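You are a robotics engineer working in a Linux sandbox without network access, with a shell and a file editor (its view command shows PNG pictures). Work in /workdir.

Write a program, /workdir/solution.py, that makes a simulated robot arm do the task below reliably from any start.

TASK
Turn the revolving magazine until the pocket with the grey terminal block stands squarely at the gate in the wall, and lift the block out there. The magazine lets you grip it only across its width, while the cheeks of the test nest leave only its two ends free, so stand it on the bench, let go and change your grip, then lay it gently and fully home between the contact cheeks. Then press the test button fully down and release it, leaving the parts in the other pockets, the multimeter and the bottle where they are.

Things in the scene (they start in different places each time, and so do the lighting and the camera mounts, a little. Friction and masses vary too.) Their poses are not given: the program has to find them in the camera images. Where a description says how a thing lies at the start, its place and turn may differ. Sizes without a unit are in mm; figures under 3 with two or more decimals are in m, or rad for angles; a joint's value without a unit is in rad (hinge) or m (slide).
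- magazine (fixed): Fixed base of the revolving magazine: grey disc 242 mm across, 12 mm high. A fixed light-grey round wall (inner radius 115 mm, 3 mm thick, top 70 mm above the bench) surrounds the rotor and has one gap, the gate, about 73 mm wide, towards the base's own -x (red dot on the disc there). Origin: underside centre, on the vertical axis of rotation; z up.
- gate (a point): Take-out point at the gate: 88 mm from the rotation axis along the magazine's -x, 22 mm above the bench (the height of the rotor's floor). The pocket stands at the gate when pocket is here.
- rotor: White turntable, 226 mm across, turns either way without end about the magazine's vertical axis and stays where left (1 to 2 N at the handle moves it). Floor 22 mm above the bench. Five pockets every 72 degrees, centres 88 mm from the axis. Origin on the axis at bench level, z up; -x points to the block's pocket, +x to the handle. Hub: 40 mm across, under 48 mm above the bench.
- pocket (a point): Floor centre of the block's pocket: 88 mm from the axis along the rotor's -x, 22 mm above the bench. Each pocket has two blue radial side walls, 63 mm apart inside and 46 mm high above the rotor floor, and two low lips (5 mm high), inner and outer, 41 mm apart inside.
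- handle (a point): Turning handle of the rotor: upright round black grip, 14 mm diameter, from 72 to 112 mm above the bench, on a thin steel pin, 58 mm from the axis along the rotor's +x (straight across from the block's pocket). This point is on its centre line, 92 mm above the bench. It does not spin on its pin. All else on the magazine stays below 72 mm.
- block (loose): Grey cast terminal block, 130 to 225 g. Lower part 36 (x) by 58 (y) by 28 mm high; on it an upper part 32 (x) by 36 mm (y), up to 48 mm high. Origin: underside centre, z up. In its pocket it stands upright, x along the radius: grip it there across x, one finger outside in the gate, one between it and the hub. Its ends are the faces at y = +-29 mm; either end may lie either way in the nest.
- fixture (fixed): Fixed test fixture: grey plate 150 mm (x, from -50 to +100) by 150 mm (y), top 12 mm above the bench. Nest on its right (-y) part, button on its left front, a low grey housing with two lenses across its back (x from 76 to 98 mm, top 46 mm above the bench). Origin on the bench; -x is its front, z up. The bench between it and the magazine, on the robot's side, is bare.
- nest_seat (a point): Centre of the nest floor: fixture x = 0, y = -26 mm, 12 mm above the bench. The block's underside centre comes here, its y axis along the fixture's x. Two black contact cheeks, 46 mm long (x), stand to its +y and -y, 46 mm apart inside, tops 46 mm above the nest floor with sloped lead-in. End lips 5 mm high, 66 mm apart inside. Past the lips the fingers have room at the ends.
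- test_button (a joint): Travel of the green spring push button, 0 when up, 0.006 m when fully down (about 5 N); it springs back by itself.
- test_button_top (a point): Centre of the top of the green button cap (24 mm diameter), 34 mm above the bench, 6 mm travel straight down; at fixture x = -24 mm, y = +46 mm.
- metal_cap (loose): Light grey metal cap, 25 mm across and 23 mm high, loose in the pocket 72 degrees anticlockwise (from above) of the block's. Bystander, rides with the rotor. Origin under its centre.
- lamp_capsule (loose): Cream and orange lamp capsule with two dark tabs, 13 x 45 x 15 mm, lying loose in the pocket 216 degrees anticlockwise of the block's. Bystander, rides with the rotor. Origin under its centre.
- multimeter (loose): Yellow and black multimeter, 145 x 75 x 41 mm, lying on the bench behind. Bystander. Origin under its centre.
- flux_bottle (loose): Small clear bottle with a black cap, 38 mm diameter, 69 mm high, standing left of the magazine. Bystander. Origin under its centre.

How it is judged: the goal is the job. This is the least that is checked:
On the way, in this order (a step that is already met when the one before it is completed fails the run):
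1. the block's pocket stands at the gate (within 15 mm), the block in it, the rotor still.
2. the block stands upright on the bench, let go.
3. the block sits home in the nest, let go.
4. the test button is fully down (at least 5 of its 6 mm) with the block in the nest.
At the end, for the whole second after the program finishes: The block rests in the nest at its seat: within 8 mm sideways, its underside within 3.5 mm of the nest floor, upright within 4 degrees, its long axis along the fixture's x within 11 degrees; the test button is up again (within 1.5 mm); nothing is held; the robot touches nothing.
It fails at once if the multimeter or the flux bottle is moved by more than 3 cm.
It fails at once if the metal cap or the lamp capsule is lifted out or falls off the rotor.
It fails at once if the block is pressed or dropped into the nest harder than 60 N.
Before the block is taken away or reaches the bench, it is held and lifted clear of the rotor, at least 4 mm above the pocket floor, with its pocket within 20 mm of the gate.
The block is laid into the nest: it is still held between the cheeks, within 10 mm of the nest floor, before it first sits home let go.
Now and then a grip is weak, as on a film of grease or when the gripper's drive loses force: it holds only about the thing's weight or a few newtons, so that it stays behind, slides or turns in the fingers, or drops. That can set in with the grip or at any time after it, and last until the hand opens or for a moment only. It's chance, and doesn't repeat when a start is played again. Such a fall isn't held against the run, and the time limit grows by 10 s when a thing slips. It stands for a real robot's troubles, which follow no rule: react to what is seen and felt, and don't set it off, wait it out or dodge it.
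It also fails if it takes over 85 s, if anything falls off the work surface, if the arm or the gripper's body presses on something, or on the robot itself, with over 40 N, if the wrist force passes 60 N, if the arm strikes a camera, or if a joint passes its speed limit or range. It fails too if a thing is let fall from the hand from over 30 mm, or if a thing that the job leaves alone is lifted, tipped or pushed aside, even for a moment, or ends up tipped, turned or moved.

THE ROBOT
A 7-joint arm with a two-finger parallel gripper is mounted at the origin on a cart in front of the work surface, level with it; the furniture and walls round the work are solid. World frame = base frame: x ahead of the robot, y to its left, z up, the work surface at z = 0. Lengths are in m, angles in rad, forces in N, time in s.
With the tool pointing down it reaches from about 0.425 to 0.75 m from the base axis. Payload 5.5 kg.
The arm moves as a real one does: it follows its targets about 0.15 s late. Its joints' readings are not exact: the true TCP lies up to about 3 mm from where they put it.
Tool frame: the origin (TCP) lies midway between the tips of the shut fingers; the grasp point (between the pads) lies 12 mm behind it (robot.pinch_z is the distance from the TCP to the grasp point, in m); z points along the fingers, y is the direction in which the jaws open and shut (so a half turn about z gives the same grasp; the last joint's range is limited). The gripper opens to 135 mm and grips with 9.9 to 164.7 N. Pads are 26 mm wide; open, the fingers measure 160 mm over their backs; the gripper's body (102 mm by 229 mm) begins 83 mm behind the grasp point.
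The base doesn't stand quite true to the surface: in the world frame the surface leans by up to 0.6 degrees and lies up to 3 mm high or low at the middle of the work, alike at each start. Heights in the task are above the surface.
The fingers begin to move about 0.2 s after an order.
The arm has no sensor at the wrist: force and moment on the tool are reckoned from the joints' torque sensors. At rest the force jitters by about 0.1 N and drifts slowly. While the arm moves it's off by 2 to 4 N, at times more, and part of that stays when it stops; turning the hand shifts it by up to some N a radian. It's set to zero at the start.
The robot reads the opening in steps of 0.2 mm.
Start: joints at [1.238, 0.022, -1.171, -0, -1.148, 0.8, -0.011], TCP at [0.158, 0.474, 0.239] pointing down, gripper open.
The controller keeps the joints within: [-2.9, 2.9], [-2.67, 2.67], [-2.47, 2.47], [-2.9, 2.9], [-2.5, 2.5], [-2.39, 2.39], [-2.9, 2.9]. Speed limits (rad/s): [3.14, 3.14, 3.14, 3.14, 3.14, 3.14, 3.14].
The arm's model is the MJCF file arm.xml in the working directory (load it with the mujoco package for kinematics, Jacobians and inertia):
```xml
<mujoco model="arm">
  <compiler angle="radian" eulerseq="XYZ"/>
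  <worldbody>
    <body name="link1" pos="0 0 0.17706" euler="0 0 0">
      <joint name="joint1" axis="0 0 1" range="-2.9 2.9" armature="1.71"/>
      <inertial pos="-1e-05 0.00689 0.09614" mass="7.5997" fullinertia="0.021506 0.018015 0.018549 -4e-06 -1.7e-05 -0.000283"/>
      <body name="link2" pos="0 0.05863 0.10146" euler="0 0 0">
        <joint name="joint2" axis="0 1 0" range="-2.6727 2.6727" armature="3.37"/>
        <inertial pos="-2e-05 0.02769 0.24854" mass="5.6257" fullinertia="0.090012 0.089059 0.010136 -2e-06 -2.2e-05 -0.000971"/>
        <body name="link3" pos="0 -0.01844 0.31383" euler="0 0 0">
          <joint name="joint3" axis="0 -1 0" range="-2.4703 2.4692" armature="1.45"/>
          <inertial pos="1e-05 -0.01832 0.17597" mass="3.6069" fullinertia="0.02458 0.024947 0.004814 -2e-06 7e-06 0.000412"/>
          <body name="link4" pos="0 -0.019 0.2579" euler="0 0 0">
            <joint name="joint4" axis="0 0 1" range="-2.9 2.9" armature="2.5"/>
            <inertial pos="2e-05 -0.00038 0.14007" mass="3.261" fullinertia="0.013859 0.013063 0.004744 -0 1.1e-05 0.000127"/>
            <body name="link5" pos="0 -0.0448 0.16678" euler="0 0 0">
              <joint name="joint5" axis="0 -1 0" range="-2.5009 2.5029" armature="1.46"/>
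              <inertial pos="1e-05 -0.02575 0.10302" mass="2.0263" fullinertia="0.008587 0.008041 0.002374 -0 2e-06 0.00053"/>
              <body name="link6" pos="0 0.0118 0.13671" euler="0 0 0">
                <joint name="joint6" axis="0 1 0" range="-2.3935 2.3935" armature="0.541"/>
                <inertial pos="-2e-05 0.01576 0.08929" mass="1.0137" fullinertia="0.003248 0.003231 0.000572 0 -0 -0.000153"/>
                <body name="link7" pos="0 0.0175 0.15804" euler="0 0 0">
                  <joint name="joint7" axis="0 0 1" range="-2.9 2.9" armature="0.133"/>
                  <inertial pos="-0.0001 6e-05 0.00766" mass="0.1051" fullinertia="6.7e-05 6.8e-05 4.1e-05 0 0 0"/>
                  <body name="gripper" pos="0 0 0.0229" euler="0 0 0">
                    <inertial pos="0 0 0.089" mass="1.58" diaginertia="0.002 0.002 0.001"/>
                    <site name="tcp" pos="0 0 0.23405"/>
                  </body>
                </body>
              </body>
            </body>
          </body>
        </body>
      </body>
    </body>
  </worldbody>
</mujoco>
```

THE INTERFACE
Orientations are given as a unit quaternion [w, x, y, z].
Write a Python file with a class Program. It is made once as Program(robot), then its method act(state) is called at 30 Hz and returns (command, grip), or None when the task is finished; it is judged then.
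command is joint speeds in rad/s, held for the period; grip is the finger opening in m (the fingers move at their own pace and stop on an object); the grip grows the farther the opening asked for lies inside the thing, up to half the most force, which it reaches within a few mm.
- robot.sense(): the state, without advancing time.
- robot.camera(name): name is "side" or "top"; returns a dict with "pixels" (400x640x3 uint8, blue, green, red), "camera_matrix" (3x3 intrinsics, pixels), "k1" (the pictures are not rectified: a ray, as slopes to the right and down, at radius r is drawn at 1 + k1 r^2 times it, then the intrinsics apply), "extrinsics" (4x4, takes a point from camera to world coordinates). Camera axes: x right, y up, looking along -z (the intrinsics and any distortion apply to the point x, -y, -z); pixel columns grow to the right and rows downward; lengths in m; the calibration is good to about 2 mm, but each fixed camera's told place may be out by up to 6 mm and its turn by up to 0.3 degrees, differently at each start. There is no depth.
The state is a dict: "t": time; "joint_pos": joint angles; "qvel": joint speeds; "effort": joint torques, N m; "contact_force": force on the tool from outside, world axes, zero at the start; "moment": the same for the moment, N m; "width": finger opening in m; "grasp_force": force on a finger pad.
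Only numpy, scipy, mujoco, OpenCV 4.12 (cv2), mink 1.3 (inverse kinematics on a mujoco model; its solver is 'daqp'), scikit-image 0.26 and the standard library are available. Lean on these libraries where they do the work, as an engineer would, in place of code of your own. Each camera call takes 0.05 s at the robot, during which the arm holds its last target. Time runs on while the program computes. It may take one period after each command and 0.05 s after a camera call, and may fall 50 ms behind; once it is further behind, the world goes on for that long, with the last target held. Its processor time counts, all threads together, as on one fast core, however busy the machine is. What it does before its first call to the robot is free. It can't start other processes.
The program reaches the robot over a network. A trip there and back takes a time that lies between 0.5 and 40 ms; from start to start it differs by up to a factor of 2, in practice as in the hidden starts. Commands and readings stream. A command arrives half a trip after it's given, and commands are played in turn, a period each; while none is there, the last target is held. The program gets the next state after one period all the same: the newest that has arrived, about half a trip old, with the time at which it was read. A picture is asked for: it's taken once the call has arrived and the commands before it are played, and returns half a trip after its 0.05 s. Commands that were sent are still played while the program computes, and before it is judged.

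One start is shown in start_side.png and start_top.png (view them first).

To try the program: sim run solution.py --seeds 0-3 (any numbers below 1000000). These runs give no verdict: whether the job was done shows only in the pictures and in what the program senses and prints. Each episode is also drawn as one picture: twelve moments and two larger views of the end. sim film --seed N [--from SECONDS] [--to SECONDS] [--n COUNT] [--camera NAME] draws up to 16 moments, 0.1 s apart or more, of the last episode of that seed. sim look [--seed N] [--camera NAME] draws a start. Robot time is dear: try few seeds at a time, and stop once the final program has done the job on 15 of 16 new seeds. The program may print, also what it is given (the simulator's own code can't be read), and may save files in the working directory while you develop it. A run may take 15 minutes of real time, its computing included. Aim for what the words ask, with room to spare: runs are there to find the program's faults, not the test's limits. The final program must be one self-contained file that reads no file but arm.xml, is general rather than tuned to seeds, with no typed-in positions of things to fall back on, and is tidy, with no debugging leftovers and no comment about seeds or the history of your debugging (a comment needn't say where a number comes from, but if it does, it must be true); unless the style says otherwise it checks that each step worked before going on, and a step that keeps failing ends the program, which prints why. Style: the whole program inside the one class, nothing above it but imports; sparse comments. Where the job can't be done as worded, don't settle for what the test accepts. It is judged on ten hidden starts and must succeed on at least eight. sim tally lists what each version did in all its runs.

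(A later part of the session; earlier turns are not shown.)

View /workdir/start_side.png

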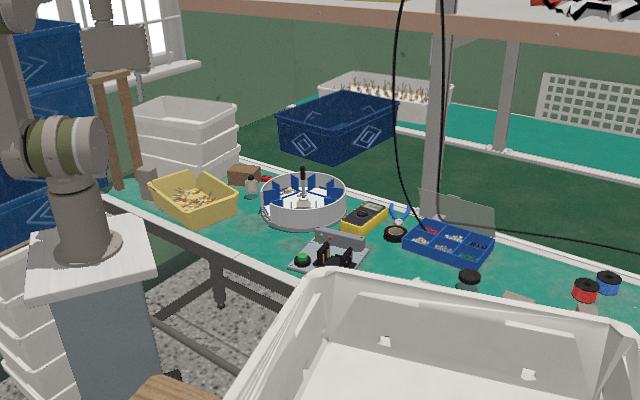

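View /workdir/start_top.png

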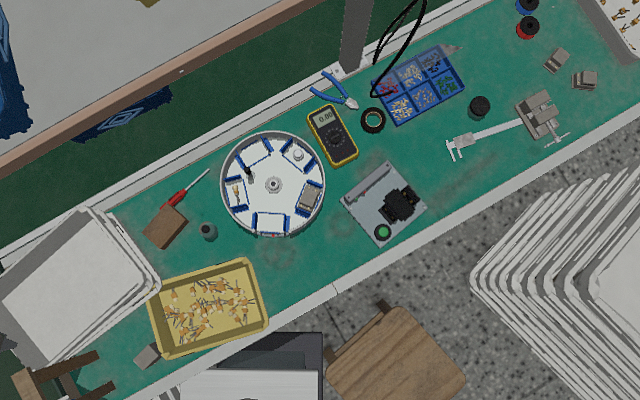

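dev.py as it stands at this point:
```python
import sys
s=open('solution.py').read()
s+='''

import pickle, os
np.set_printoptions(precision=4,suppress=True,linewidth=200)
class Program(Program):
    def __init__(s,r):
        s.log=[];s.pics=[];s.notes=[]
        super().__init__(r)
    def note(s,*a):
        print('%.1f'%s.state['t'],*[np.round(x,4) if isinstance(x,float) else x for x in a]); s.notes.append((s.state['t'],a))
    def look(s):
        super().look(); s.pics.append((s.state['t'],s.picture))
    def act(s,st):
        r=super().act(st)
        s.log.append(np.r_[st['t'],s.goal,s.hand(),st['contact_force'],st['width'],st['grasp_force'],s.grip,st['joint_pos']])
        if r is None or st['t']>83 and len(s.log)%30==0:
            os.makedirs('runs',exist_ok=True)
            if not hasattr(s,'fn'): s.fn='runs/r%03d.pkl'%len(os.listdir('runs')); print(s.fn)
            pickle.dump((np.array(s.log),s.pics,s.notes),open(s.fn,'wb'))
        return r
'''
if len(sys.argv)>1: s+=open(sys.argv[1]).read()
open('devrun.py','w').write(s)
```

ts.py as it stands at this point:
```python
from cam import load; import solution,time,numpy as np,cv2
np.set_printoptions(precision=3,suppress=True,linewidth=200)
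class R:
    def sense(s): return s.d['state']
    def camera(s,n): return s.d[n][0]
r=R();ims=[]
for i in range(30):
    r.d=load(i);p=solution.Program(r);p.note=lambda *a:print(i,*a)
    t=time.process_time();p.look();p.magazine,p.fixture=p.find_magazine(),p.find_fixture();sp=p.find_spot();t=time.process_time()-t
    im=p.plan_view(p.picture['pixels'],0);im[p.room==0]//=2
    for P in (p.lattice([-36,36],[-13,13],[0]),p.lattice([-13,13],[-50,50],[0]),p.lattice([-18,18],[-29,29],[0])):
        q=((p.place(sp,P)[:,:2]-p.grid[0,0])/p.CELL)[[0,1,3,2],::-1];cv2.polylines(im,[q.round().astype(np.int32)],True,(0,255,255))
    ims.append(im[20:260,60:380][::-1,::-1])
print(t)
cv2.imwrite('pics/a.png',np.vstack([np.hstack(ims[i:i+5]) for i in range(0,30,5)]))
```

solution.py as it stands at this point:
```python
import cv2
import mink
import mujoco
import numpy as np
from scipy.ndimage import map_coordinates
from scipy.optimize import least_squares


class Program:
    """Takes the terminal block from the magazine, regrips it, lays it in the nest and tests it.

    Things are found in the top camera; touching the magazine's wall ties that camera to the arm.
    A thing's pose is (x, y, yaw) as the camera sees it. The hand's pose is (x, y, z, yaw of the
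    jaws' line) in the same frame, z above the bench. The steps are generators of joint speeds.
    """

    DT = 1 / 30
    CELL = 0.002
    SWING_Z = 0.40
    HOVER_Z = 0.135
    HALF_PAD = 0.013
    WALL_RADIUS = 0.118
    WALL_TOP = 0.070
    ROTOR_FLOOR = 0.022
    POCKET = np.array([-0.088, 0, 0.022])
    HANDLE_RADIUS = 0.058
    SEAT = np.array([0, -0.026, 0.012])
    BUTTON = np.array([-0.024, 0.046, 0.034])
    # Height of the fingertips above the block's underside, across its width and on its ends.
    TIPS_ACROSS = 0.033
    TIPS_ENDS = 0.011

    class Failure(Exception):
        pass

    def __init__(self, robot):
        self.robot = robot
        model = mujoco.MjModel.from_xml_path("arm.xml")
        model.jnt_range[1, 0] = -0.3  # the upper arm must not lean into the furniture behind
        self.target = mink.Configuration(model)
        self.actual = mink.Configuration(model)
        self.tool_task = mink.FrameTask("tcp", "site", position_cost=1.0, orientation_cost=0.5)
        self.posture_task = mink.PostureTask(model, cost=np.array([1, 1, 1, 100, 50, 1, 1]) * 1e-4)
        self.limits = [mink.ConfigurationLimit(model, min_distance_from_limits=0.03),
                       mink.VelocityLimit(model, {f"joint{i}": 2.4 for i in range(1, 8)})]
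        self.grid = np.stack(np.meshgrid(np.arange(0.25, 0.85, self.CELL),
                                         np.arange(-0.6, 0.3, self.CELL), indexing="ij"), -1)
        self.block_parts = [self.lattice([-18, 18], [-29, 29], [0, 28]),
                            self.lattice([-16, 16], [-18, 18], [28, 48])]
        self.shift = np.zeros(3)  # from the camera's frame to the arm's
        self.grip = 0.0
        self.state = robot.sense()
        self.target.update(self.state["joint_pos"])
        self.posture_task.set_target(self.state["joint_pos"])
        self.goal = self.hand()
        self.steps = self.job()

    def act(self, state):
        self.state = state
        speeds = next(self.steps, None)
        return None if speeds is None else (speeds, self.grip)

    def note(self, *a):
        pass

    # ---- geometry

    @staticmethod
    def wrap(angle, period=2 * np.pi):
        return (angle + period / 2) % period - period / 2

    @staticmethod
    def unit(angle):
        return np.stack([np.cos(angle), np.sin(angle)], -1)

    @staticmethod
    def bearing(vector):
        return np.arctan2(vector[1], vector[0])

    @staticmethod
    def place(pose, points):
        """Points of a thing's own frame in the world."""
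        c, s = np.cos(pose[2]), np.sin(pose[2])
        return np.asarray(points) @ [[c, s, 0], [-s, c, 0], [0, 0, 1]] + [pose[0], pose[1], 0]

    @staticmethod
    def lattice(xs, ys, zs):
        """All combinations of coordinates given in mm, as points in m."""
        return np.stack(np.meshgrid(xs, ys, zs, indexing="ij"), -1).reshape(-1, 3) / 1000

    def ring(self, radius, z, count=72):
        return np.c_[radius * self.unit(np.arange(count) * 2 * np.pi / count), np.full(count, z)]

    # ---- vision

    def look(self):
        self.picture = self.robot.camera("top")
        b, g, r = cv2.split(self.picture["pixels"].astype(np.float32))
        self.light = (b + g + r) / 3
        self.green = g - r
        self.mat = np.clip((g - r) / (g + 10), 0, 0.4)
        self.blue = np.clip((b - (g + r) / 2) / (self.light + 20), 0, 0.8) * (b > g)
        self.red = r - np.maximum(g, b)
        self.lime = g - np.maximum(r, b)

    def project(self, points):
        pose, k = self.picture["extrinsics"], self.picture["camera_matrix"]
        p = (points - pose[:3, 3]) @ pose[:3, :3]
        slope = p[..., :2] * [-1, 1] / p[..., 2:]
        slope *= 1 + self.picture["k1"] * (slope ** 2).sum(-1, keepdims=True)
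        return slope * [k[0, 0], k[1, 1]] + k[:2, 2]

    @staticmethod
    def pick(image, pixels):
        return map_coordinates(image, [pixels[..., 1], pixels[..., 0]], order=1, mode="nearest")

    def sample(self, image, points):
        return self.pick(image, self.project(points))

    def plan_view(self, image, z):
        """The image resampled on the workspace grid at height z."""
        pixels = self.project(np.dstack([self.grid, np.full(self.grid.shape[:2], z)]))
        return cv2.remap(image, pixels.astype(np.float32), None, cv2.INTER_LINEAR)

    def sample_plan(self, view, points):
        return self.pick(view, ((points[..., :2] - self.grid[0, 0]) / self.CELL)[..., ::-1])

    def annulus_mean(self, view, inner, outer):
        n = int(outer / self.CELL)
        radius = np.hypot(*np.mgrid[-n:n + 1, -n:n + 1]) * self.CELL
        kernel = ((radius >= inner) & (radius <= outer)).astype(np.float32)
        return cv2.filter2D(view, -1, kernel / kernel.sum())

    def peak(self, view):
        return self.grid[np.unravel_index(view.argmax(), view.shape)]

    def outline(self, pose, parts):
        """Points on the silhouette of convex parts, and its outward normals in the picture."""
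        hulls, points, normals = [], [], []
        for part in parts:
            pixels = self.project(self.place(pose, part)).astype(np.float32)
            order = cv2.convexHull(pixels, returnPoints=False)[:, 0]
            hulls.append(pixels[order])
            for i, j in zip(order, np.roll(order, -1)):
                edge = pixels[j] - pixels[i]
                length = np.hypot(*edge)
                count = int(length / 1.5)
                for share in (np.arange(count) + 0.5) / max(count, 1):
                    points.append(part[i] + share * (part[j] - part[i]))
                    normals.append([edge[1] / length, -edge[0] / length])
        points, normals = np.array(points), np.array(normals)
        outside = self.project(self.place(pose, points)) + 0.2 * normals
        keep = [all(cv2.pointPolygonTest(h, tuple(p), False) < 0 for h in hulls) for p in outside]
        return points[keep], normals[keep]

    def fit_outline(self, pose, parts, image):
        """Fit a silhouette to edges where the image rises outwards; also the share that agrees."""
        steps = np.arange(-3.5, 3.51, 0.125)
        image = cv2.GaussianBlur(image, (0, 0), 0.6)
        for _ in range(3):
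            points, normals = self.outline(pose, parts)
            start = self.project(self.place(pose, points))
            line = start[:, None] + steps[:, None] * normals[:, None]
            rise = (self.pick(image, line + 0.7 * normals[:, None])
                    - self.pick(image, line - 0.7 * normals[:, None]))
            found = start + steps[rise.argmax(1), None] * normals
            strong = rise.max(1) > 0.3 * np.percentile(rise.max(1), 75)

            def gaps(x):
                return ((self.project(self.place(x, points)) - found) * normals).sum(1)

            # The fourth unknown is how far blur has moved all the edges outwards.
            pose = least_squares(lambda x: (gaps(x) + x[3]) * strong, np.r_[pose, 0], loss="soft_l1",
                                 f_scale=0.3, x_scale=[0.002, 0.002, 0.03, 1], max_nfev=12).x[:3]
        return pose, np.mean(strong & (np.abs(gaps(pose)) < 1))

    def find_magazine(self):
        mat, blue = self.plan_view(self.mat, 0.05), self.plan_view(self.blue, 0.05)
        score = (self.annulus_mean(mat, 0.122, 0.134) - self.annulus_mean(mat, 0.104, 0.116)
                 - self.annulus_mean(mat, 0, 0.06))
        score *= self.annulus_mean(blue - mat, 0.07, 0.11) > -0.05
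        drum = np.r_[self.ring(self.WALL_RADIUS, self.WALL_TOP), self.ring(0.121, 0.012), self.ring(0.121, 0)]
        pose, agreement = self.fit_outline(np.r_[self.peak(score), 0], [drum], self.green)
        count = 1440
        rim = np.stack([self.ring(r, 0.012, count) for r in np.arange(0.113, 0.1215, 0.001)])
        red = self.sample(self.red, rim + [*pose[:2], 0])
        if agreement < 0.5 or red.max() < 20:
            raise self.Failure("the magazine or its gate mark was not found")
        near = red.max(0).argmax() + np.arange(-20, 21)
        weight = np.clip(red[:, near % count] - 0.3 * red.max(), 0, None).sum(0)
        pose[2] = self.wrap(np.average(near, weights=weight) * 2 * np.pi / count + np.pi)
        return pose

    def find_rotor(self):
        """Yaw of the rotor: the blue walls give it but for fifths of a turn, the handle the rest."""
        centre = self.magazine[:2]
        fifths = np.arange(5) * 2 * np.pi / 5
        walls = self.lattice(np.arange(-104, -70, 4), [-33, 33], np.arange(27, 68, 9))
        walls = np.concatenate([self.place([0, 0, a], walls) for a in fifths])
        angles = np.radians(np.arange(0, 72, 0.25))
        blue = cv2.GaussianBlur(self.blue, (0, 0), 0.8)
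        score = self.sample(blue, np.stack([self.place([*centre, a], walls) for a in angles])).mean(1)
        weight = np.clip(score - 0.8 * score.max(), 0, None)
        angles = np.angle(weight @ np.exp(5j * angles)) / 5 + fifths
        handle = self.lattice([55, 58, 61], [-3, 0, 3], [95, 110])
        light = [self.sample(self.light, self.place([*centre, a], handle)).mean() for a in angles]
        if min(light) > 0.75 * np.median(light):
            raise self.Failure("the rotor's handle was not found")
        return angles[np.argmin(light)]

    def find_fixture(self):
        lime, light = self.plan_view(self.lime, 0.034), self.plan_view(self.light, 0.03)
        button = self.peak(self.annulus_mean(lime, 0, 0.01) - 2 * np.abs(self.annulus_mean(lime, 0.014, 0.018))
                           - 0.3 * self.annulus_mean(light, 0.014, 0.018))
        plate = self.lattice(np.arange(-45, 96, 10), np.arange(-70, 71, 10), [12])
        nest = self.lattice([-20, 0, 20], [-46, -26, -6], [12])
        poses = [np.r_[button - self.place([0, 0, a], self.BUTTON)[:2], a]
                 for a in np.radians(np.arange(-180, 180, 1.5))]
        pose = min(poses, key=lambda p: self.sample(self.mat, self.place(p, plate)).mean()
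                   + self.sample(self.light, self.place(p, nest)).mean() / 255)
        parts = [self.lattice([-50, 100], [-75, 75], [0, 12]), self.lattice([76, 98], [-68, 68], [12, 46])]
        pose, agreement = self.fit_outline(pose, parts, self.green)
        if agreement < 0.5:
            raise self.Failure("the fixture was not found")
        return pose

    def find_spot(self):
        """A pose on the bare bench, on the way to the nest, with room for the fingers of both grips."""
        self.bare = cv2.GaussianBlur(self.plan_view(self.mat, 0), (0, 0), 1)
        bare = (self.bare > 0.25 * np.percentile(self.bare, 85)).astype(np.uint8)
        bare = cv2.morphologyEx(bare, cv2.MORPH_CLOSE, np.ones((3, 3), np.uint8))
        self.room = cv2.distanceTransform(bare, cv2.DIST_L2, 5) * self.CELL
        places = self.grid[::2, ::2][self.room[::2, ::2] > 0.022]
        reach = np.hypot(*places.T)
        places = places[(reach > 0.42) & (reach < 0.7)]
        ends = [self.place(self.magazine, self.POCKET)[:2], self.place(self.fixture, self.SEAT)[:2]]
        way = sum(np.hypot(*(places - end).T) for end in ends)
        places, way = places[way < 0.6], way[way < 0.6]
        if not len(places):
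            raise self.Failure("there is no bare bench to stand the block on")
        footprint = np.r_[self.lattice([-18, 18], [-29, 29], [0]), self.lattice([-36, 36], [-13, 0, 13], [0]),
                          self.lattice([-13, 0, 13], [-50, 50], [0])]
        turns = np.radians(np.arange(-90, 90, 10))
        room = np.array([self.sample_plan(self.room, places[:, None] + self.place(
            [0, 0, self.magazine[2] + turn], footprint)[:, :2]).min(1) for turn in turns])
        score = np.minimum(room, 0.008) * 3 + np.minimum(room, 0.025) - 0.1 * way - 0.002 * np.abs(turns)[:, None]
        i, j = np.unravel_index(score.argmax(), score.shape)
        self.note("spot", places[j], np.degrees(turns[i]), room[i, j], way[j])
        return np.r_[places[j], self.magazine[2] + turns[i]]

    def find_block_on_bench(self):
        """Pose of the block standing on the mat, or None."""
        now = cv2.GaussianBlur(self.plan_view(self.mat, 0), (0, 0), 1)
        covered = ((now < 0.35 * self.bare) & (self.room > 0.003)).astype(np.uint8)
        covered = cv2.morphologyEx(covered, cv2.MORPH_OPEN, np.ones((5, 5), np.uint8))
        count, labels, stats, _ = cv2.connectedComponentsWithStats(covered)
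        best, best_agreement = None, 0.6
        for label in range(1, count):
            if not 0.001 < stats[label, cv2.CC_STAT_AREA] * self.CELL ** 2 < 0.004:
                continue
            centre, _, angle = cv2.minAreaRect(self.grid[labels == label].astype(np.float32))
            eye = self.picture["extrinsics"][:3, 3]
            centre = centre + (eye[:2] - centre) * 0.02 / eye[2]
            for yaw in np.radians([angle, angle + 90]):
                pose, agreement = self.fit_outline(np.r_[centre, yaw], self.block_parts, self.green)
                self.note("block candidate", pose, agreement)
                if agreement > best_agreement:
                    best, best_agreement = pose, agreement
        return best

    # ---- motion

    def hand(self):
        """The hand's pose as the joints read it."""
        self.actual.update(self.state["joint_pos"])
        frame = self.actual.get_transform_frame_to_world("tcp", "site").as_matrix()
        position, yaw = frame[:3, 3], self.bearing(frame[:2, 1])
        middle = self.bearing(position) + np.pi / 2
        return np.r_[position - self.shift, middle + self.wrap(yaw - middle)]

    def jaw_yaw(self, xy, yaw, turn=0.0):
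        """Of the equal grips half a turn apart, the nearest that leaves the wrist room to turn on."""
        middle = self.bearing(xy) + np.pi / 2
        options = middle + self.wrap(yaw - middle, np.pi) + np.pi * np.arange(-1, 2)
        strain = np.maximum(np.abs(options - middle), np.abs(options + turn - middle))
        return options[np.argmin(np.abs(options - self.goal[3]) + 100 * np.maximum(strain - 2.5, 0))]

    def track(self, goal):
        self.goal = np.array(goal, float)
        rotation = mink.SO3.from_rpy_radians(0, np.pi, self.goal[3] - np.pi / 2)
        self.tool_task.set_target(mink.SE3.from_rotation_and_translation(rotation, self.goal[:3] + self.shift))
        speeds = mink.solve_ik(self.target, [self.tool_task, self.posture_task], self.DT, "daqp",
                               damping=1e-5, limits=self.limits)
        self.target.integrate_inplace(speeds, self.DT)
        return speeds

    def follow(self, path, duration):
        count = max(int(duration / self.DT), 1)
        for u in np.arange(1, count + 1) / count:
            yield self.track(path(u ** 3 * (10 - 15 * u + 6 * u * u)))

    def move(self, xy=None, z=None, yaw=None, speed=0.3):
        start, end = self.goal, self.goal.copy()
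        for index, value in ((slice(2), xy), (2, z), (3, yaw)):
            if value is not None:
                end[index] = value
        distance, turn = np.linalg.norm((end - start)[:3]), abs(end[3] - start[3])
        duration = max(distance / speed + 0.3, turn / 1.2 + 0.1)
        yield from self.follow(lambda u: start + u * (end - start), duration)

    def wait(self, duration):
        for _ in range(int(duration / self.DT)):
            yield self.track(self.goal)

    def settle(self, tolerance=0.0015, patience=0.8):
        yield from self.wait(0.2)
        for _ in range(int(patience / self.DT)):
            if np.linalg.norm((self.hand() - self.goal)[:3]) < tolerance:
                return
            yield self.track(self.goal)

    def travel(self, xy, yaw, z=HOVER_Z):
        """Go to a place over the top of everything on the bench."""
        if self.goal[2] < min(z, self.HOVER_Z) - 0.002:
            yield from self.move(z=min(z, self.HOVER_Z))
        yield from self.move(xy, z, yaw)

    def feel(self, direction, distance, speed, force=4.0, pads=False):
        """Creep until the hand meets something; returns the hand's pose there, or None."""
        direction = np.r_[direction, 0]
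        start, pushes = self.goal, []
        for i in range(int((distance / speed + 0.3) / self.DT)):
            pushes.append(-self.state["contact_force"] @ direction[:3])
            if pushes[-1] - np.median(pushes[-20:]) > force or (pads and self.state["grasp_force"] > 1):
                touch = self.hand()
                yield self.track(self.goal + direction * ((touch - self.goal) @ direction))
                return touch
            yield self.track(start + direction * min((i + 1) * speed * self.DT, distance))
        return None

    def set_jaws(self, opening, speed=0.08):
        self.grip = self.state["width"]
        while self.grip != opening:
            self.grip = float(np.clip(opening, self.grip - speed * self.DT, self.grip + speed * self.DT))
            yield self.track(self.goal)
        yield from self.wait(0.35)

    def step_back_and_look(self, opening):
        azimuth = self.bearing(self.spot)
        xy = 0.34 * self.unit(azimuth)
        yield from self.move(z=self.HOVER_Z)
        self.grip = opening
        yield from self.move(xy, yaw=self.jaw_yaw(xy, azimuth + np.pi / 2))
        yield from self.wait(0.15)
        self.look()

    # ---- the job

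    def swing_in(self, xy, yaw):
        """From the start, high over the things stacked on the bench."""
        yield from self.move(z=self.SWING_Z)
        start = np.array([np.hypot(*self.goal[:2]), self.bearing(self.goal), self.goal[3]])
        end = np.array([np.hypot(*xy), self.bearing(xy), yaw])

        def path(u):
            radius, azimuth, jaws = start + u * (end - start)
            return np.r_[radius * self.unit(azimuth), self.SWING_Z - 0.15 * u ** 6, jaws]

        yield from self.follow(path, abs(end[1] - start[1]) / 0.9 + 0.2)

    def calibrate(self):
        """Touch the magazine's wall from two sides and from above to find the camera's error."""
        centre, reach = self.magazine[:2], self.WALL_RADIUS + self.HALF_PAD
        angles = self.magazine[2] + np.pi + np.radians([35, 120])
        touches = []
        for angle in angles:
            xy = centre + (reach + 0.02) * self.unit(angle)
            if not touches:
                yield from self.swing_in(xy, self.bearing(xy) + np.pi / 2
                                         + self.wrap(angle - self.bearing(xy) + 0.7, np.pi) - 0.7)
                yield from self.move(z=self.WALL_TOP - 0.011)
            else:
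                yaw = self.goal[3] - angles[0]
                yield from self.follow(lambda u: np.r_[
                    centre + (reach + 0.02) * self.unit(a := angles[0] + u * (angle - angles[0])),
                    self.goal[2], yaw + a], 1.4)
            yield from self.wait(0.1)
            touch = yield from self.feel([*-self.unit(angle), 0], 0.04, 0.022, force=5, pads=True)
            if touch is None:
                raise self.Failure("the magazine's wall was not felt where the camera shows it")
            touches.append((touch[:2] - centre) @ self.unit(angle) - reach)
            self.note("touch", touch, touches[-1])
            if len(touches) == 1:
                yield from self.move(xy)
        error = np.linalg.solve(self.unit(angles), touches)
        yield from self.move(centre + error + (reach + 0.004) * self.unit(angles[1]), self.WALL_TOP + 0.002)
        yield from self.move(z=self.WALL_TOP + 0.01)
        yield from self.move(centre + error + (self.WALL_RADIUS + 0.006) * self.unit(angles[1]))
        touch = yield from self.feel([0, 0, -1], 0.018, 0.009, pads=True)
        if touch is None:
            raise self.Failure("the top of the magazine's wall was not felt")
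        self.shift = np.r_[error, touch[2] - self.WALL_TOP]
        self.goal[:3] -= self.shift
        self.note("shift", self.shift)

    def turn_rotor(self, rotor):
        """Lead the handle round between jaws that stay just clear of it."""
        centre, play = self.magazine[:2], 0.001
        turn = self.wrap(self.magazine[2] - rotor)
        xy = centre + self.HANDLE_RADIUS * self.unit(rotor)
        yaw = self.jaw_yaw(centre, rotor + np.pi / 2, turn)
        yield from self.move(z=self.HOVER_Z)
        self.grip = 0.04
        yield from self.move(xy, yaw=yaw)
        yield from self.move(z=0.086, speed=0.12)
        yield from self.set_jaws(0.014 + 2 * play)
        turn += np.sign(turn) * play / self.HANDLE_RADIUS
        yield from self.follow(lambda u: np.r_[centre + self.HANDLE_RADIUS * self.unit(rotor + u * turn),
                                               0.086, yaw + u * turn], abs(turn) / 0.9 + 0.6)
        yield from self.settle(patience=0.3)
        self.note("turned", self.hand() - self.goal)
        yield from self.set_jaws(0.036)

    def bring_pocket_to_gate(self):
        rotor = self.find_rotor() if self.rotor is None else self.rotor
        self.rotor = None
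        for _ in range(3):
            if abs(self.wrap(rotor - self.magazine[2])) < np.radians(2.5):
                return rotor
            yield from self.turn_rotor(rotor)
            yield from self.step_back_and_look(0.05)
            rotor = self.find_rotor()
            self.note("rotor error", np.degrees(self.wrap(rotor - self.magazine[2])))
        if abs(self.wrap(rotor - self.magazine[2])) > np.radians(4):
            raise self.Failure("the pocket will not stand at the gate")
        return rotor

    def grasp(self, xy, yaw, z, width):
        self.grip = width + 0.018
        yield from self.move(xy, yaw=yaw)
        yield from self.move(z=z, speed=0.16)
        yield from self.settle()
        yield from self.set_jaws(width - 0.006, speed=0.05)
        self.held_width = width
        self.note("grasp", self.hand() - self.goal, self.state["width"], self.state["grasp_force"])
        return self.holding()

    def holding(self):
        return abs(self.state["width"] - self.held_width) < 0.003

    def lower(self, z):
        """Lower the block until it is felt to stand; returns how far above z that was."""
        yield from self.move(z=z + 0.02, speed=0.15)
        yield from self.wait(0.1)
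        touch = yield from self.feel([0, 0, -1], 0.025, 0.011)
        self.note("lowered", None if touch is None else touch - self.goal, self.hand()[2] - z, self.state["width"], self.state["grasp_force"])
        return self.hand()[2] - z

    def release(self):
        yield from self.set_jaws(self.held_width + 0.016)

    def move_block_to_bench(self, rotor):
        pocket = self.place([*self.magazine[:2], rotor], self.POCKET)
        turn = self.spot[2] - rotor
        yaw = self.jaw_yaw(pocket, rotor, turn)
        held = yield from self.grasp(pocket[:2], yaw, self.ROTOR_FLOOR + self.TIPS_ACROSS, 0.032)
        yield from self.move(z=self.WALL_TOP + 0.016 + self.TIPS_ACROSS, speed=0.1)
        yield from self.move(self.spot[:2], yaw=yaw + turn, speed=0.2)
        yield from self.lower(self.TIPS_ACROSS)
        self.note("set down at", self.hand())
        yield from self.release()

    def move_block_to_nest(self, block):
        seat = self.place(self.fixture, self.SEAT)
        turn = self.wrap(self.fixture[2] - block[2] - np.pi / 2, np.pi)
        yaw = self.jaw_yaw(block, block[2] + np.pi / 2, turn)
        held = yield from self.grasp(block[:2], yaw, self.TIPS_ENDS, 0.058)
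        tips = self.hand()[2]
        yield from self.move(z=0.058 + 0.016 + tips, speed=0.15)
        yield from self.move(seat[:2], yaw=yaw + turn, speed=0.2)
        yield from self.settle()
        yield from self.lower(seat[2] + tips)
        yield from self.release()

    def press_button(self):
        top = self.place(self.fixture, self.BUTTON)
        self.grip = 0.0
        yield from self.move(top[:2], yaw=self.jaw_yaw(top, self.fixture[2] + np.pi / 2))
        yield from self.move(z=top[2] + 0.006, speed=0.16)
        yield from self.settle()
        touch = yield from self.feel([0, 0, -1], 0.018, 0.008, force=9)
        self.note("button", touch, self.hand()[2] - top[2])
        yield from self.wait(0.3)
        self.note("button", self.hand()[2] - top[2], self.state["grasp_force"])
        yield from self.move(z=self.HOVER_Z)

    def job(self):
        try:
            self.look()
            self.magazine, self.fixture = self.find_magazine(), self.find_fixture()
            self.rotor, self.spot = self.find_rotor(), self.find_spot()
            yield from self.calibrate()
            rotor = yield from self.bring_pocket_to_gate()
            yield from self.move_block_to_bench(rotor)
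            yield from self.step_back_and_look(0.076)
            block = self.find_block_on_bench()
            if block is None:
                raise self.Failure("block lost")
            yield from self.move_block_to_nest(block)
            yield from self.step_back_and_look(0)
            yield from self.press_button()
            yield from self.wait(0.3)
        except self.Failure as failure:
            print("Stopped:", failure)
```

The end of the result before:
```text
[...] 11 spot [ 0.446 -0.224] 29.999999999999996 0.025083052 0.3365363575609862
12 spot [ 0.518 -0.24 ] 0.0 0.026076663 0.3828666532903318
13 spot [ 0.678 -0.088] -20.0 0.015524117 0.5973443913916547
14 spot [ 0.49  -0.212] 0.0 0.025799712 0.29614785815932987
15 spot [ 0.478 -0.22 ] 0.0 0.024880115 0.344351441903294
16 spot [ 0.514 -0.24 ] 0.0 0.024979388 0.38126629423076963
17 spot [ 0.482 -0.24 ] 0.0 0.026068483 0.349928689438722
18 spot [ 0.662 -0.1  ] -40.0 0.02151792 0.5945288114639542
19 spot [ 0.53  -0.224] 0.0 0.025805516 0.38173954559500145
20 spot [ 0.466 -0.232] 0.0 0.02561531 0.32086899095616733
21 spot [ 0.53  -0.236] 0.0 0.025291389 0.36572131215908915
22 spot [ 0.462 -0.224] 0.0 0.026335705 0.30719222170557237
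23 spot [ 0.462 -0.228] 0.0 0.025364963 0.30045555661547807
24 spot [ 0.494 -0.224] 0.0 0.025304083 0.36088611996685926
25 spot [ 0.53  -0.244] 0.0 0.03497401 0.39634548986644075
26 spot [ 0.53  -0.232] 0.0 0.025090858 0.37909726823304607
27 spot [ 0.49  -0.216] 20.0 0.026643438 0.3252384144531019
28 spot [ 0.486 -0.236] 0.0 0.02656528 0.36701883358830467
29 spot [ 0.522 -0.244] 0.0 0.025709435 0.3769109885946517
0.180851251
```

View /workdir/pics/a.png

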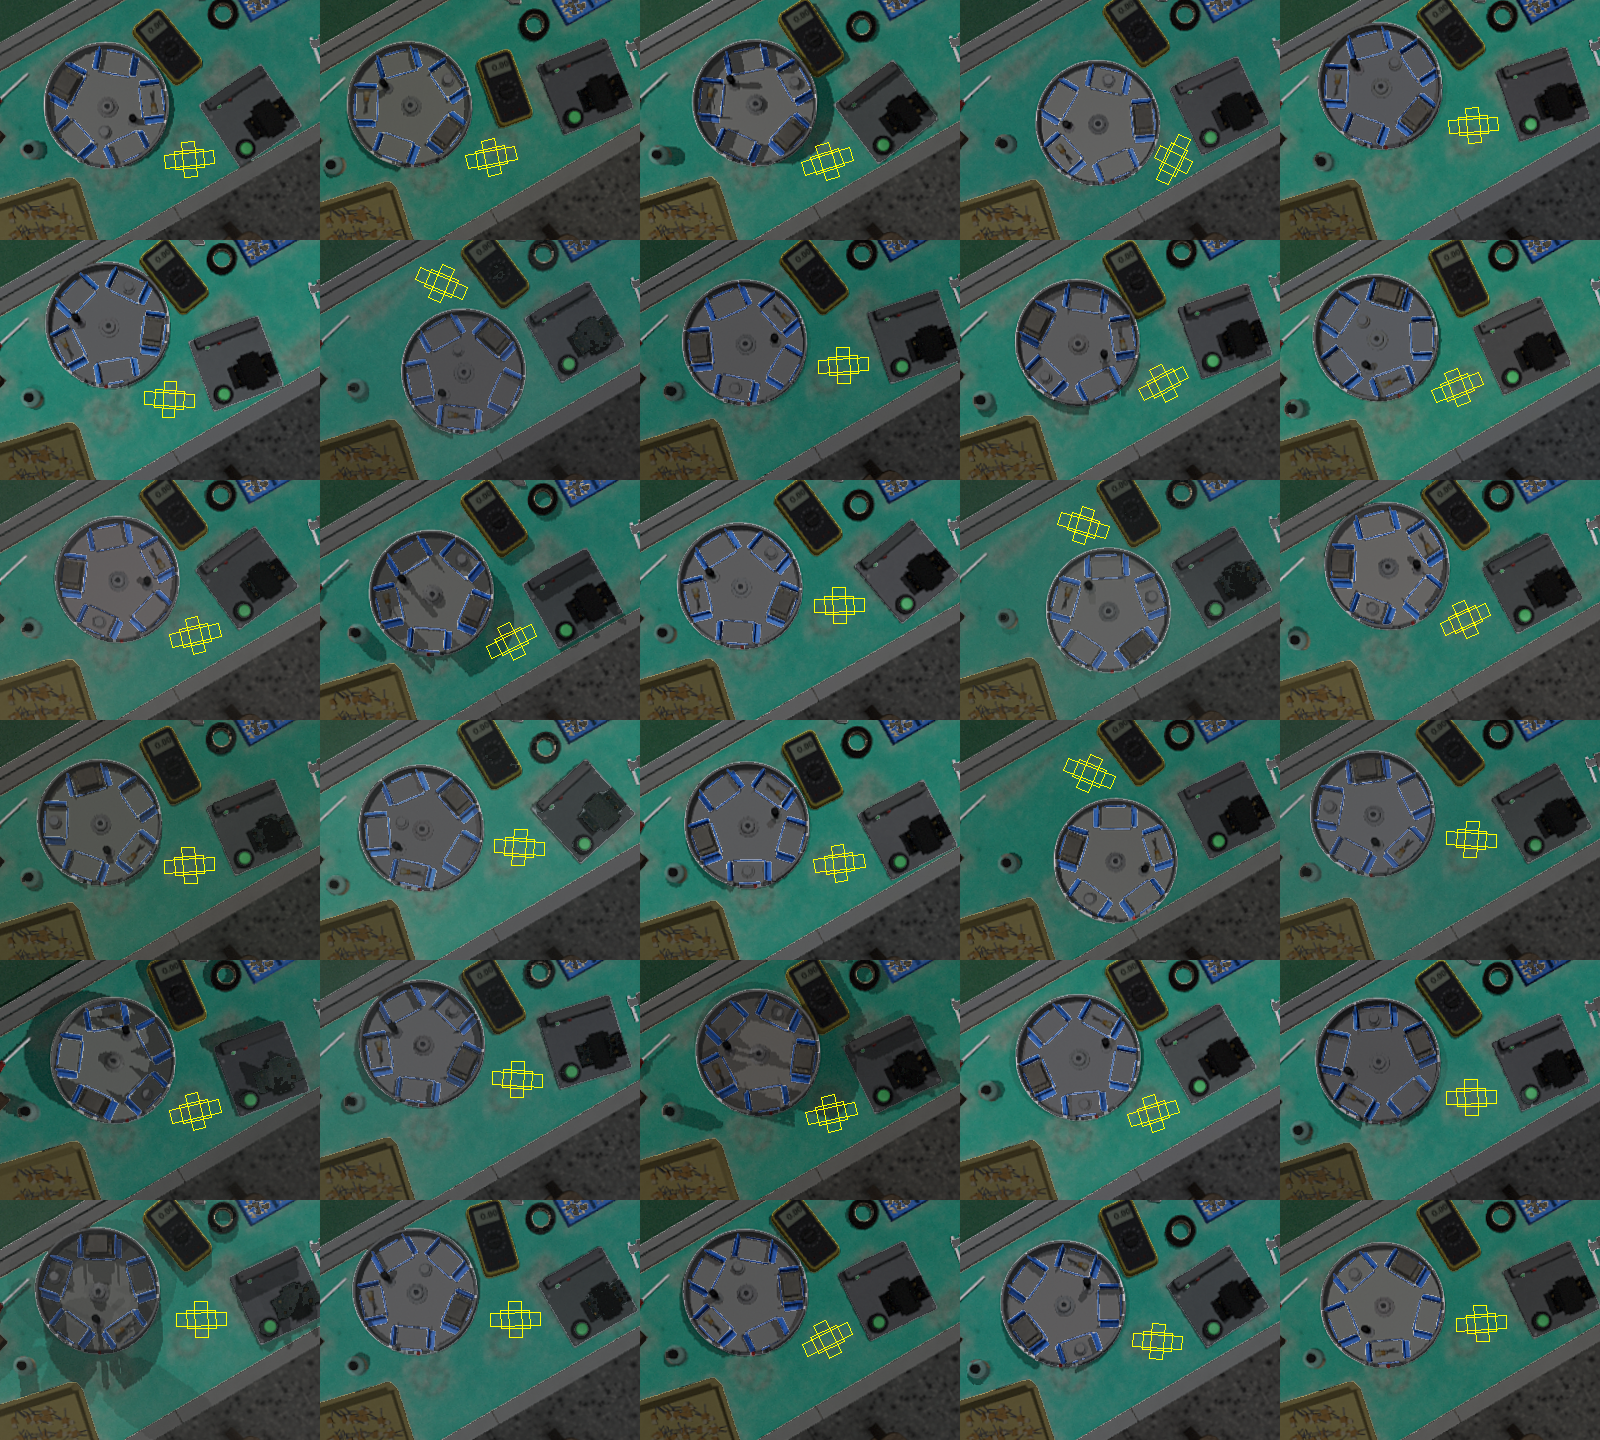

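```bash
cd /workdir; python - <<'E'
s=open('solution.py').read()
a=s.index("    def find_spot");b=s.index("    def find_block_on_bench")
s=s[:a]+'''    def map_bench(self):
        """Distance maps: to the end of the bare mat, and to the things that stand on the bench."""
        self.bare = cv2.GaussianBlur(self.plan_view(self.mat, 0), (0, 0), 1)
        bare = (self.bare > 0.25 * np.percentile(self.bare, 85)).astype(np.uint8)
        bare = cv2.morphologyEx(bare, cv2.MORPH_OPEN, np.ones((3, 3), np.uint8))
        bare = cv2.morphologyEx(bare, cv2.MORPH_CLOSE, np.ones((3, 3), np.uint8))
        radius = np.linalg.norm(self.grid - self.magazine[:2], axis=-1)
        _, labels = cv2.connectedComponents(bare)
        touching = labels[(radius < 0.13) & (bare > 0)]
        bare = np.isin(labels, np.flatnonzero(np.bincount(touching) > 30)).astype(np.uint8)
        bench = cv2.fillConvexPoly(np.zeros_like(bare), cv2.convexHull(cv2.findNonZero(bare)), 1)
        bench = cv2.erode(bench, np.ones((5, 5), np.uint8))
        clear = ((bare > 0) | (bench == 0)) & (radius > self.WALL_RADIUS)
        self.mat_room = cv2.distanceTransform(bare, cv2.DIST_L2, 5) * self.CELL
        self.finger_room = cv2.distanceTransform(clear.astype(np.uint8), cv2.DIST_L2, 5) * self.CELL

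    def find_spot(self):
        """A pose on the bare bench, on the way to the nest, with room for the fingers of both grips."""
        places = self.grid[::2, ::2][self.mat_room[::2, ::2] > 0.02]
        ends = [self.place(self.magazine, self.POCKET)[:2], self.place(self.fixture, self.SEAT)[:2]]
        way = sum(np.hypot(*(places - end).T) for end in ends)
        reach = np.hypot(*places.T)
        usable = ((way < 0.7) & (reach > 0.41) & (reach < 0.62)
                  & (np.hypot(*(places - self.handle(self.magazine[2])).T) > 0.15))
        places, way = places[usable], way[usable]
        block = self.lattice([-18, 0, 18], [-29, 0, 29], [0])
        fingers = np.r_[self.lattice([-36, 36], [-13, 0, 13], [0]), self.lattice([-13, 0, 13], [-50, 50], [0])]
        turns = np.radians(np.arange(-90, 90, 10))
        mat, gap = (np.array([self.sample_plan(room, places[:, None] + self.place(
            [0, 0, self.magazine[2] + turn], points)[:, :2]).min(1) for turn in turns])
            for room, points in ((self.mat_room, block), (self.finger_room, fingers)))
        room = np.minimum(mat, gap)
        if not (room > 0.004).any():
            raise self.Failure("there is no bare bench to stand the block on")
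        score = (15 * np.minimum(room, 0.006) + np.minimum(room, 0.02) + 0.5 * np.minimum(mat, 0.04)
                 - 0.12 * way - 0.002 * np.abs(turns)[:, None])
        i, j = np.unravel_index(score.argmax(), score.shape)
        self.note("spot", places[j], np.degrees(turns[i]), mat[i, j], gap[i, j], way[j])
        return np.r_[places[j], self.magazine[2] + turns[i]]

'''+s[b:]
s=s.replace("(self.room > 0.003)","(self.mat_room > 0.003)")
s=s.replace("            self.rotor, self.spot =","            self.map_bench()\n            self.rotor, self.spot =")
s=s.replace('''    # ---- vision
''','''    def handle(self, rotor):
        return self.magazine[:2] + self.HANDLE_RADIUS * self.unit(rotor)

    # ---- vision
''')
open('solution.py','w').write(s)
E
sed -i 's/sp=p.find_spot()/p.map_bench();sp=p.find_spot()/; s/p.room==0/p.finger_room==0/' ts.py; python ts.py; python dev.py; sim run devrun.py --seeds 0
```

View /workdir/pics/a.png

```text
0 spot [ 0.45 -0.22] 20.0 0.04028728 0.0251736 0.3469085033347876
1 spot [ 0.454 -0.192] 0.0 0.040178575 0.024989942 0.3965208406563775
2 spot [ 0.45  -0.224] 40.0 0.039587807 0.020224137 0.32418745290040313
3 spot [ 0.434 -0.264] 10.0 0.015308363 0.012272807 0.2935129498622433
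4 spot [ 0.53  -0.228] 0.0 0.04057152 0.02212564 0.351844150901916
5 spot [ 0.446 -0.184] 0.0 0.039947517 0.023284214 0.3127632790776013
6 spot [ 0.442 -0.288] 20.0 0.009454921 0.010208678 0.31374153948887074
7 spot [ 0.518 -0.252] 0.0 0.04166109 0.022931052 0.37330423427106063
8 spot [ 0.474 -0.252] 0.0 0.041524317 0.02384399 0.31063926228380667
9 spot [ 0.47  -0.204] 0.0 0.041773792 0.022041626 0.3065494081041268
10 spot [ 0.466 -0.232] 40.0 0.039993044 0.021695346 0.3194193046486858
11 spot [ 0.442 -0.232] 29.999999999999996 0.040190123 0.020314202 0.3393568999645207
12 spot [ 0.522 -0.236] 0.0 0.039961237 0.02375468 0.38255143608503506
13 spot [0.61  0.012] 50.0 0.039949127 0.02158082 0.6607995487833929
14 spot [ 0.486 -0.22 ] 0.0 0.04133557 0.021617716 0.2986784541688034
15 spot [ 0.478 -0.224] 0.0 0.039866462 0.02106435 0.3446156120072692
16 spot [ 0.514 -0.236] 0.0 0.040665954 0.02097939 0.3810977487482823
17 spot [ 0.482 -0.24 ] 0.0 0.040580567 0.025875775 0.349928689438722
18 spot [ 0.614 -0.004] 0.0 0.04269626 0.034578823 0.6837149717702883
19 spot [ 0.53  -0.216] 0.0 0.04095751 0.020451909 0.3817277323185747
20 spot [ 0.466 -0.24 ] 0.0 0.041200653 0.021675818 0.32151001150605857
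21 spot [ 0.538 -0.236] 0.0 0.04052628 0.022895636 0.3644407611499106
22 spot [ 0.462 -0.232] 10.0 0.04088612 0.021520425 0.308046075372032
23 spot [ 0.466 -0.228] 29.999999999999996 0.04049312 0.022350408 0.2973850427181519
24 spot [ 0.502 -0.224] 0.0 0.040506646 0.022906823 0.3596785253682052
25 spot [ 0.53  -0.244] 0.0 0.05194747 0.03497401 0.39634548986644075
26 spot [ 0.53  -0.232] 0.0 0.040279236 0.025090858 0.37909726823304607
27 spot [ 0.482 -0.224] 0.0 0.039420497 0.02115754 0.33061294148254483
28 spot [ 0.49  -0.232] 0.0 0.040403754 0.021517225 0.3652650186742321
29 spot [ 0.522 -0.244] 0.0 0.045877043 0.025709435 0.3769109885946517
0.21666017200000098
seed 0: ran (49.93 s, 0.23 s of it while the program computed)
  peaks (forces smoothed over 0.04 s; joint_speed as a share of its limit): {'wrist_N': 15.94, 'joint_speed': 0.76}
  printed:
    0.0 spot [ 0.45 -0.22] 20.0 0.04028728 0.0251736 0.3469
    5.0 touch [ 0.4354 -0.1243  0.0592  2.0905] 0.0037
    8.0 touch [ 0.607  -0.1762  0.0597  3.5743] -0.0002
    10.7 shift [-0.0035 -0.0014 -0.0038]
    19.0 turned [ 0.0008 -0.0007  0.0001 -0.0008]
    21.5 rotor error -1.0073
    25.0 grasp [ 0.0006 -0.0004  0.0006  0.    ] 0.0317 82.2981
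    30.0 lowered [ 0.0006 -0.0001  0.     -0.    ] -0.0005 0.0317 82.3198
    30.0 set down at [ 0.4506 -0.2201  0.0325  0.258 ]
    32.2 block candidate [ 0.4482 -0.2182  0.2375] 1.0
    32.2 block candidate [ 0.4669 -0.2134  1.8044] 0.0189
    35.4 grasp [0.0008 0.0002 0.0005 0.0007] 0.0576 82.3299
    40.7 lowered [ 0.0002 -0.0008  0.     -0.    ] -0.0008 0.0576 82.3419
    47.4 button [ 0.4714 -0.3293  0.0287  2.1552] -0.0053
    47.7 button -0.0053 7.0866
    runs/r000.pkl
seed 0 drawn, picture: /workdir/pics/film_33_0.png
1 run
```

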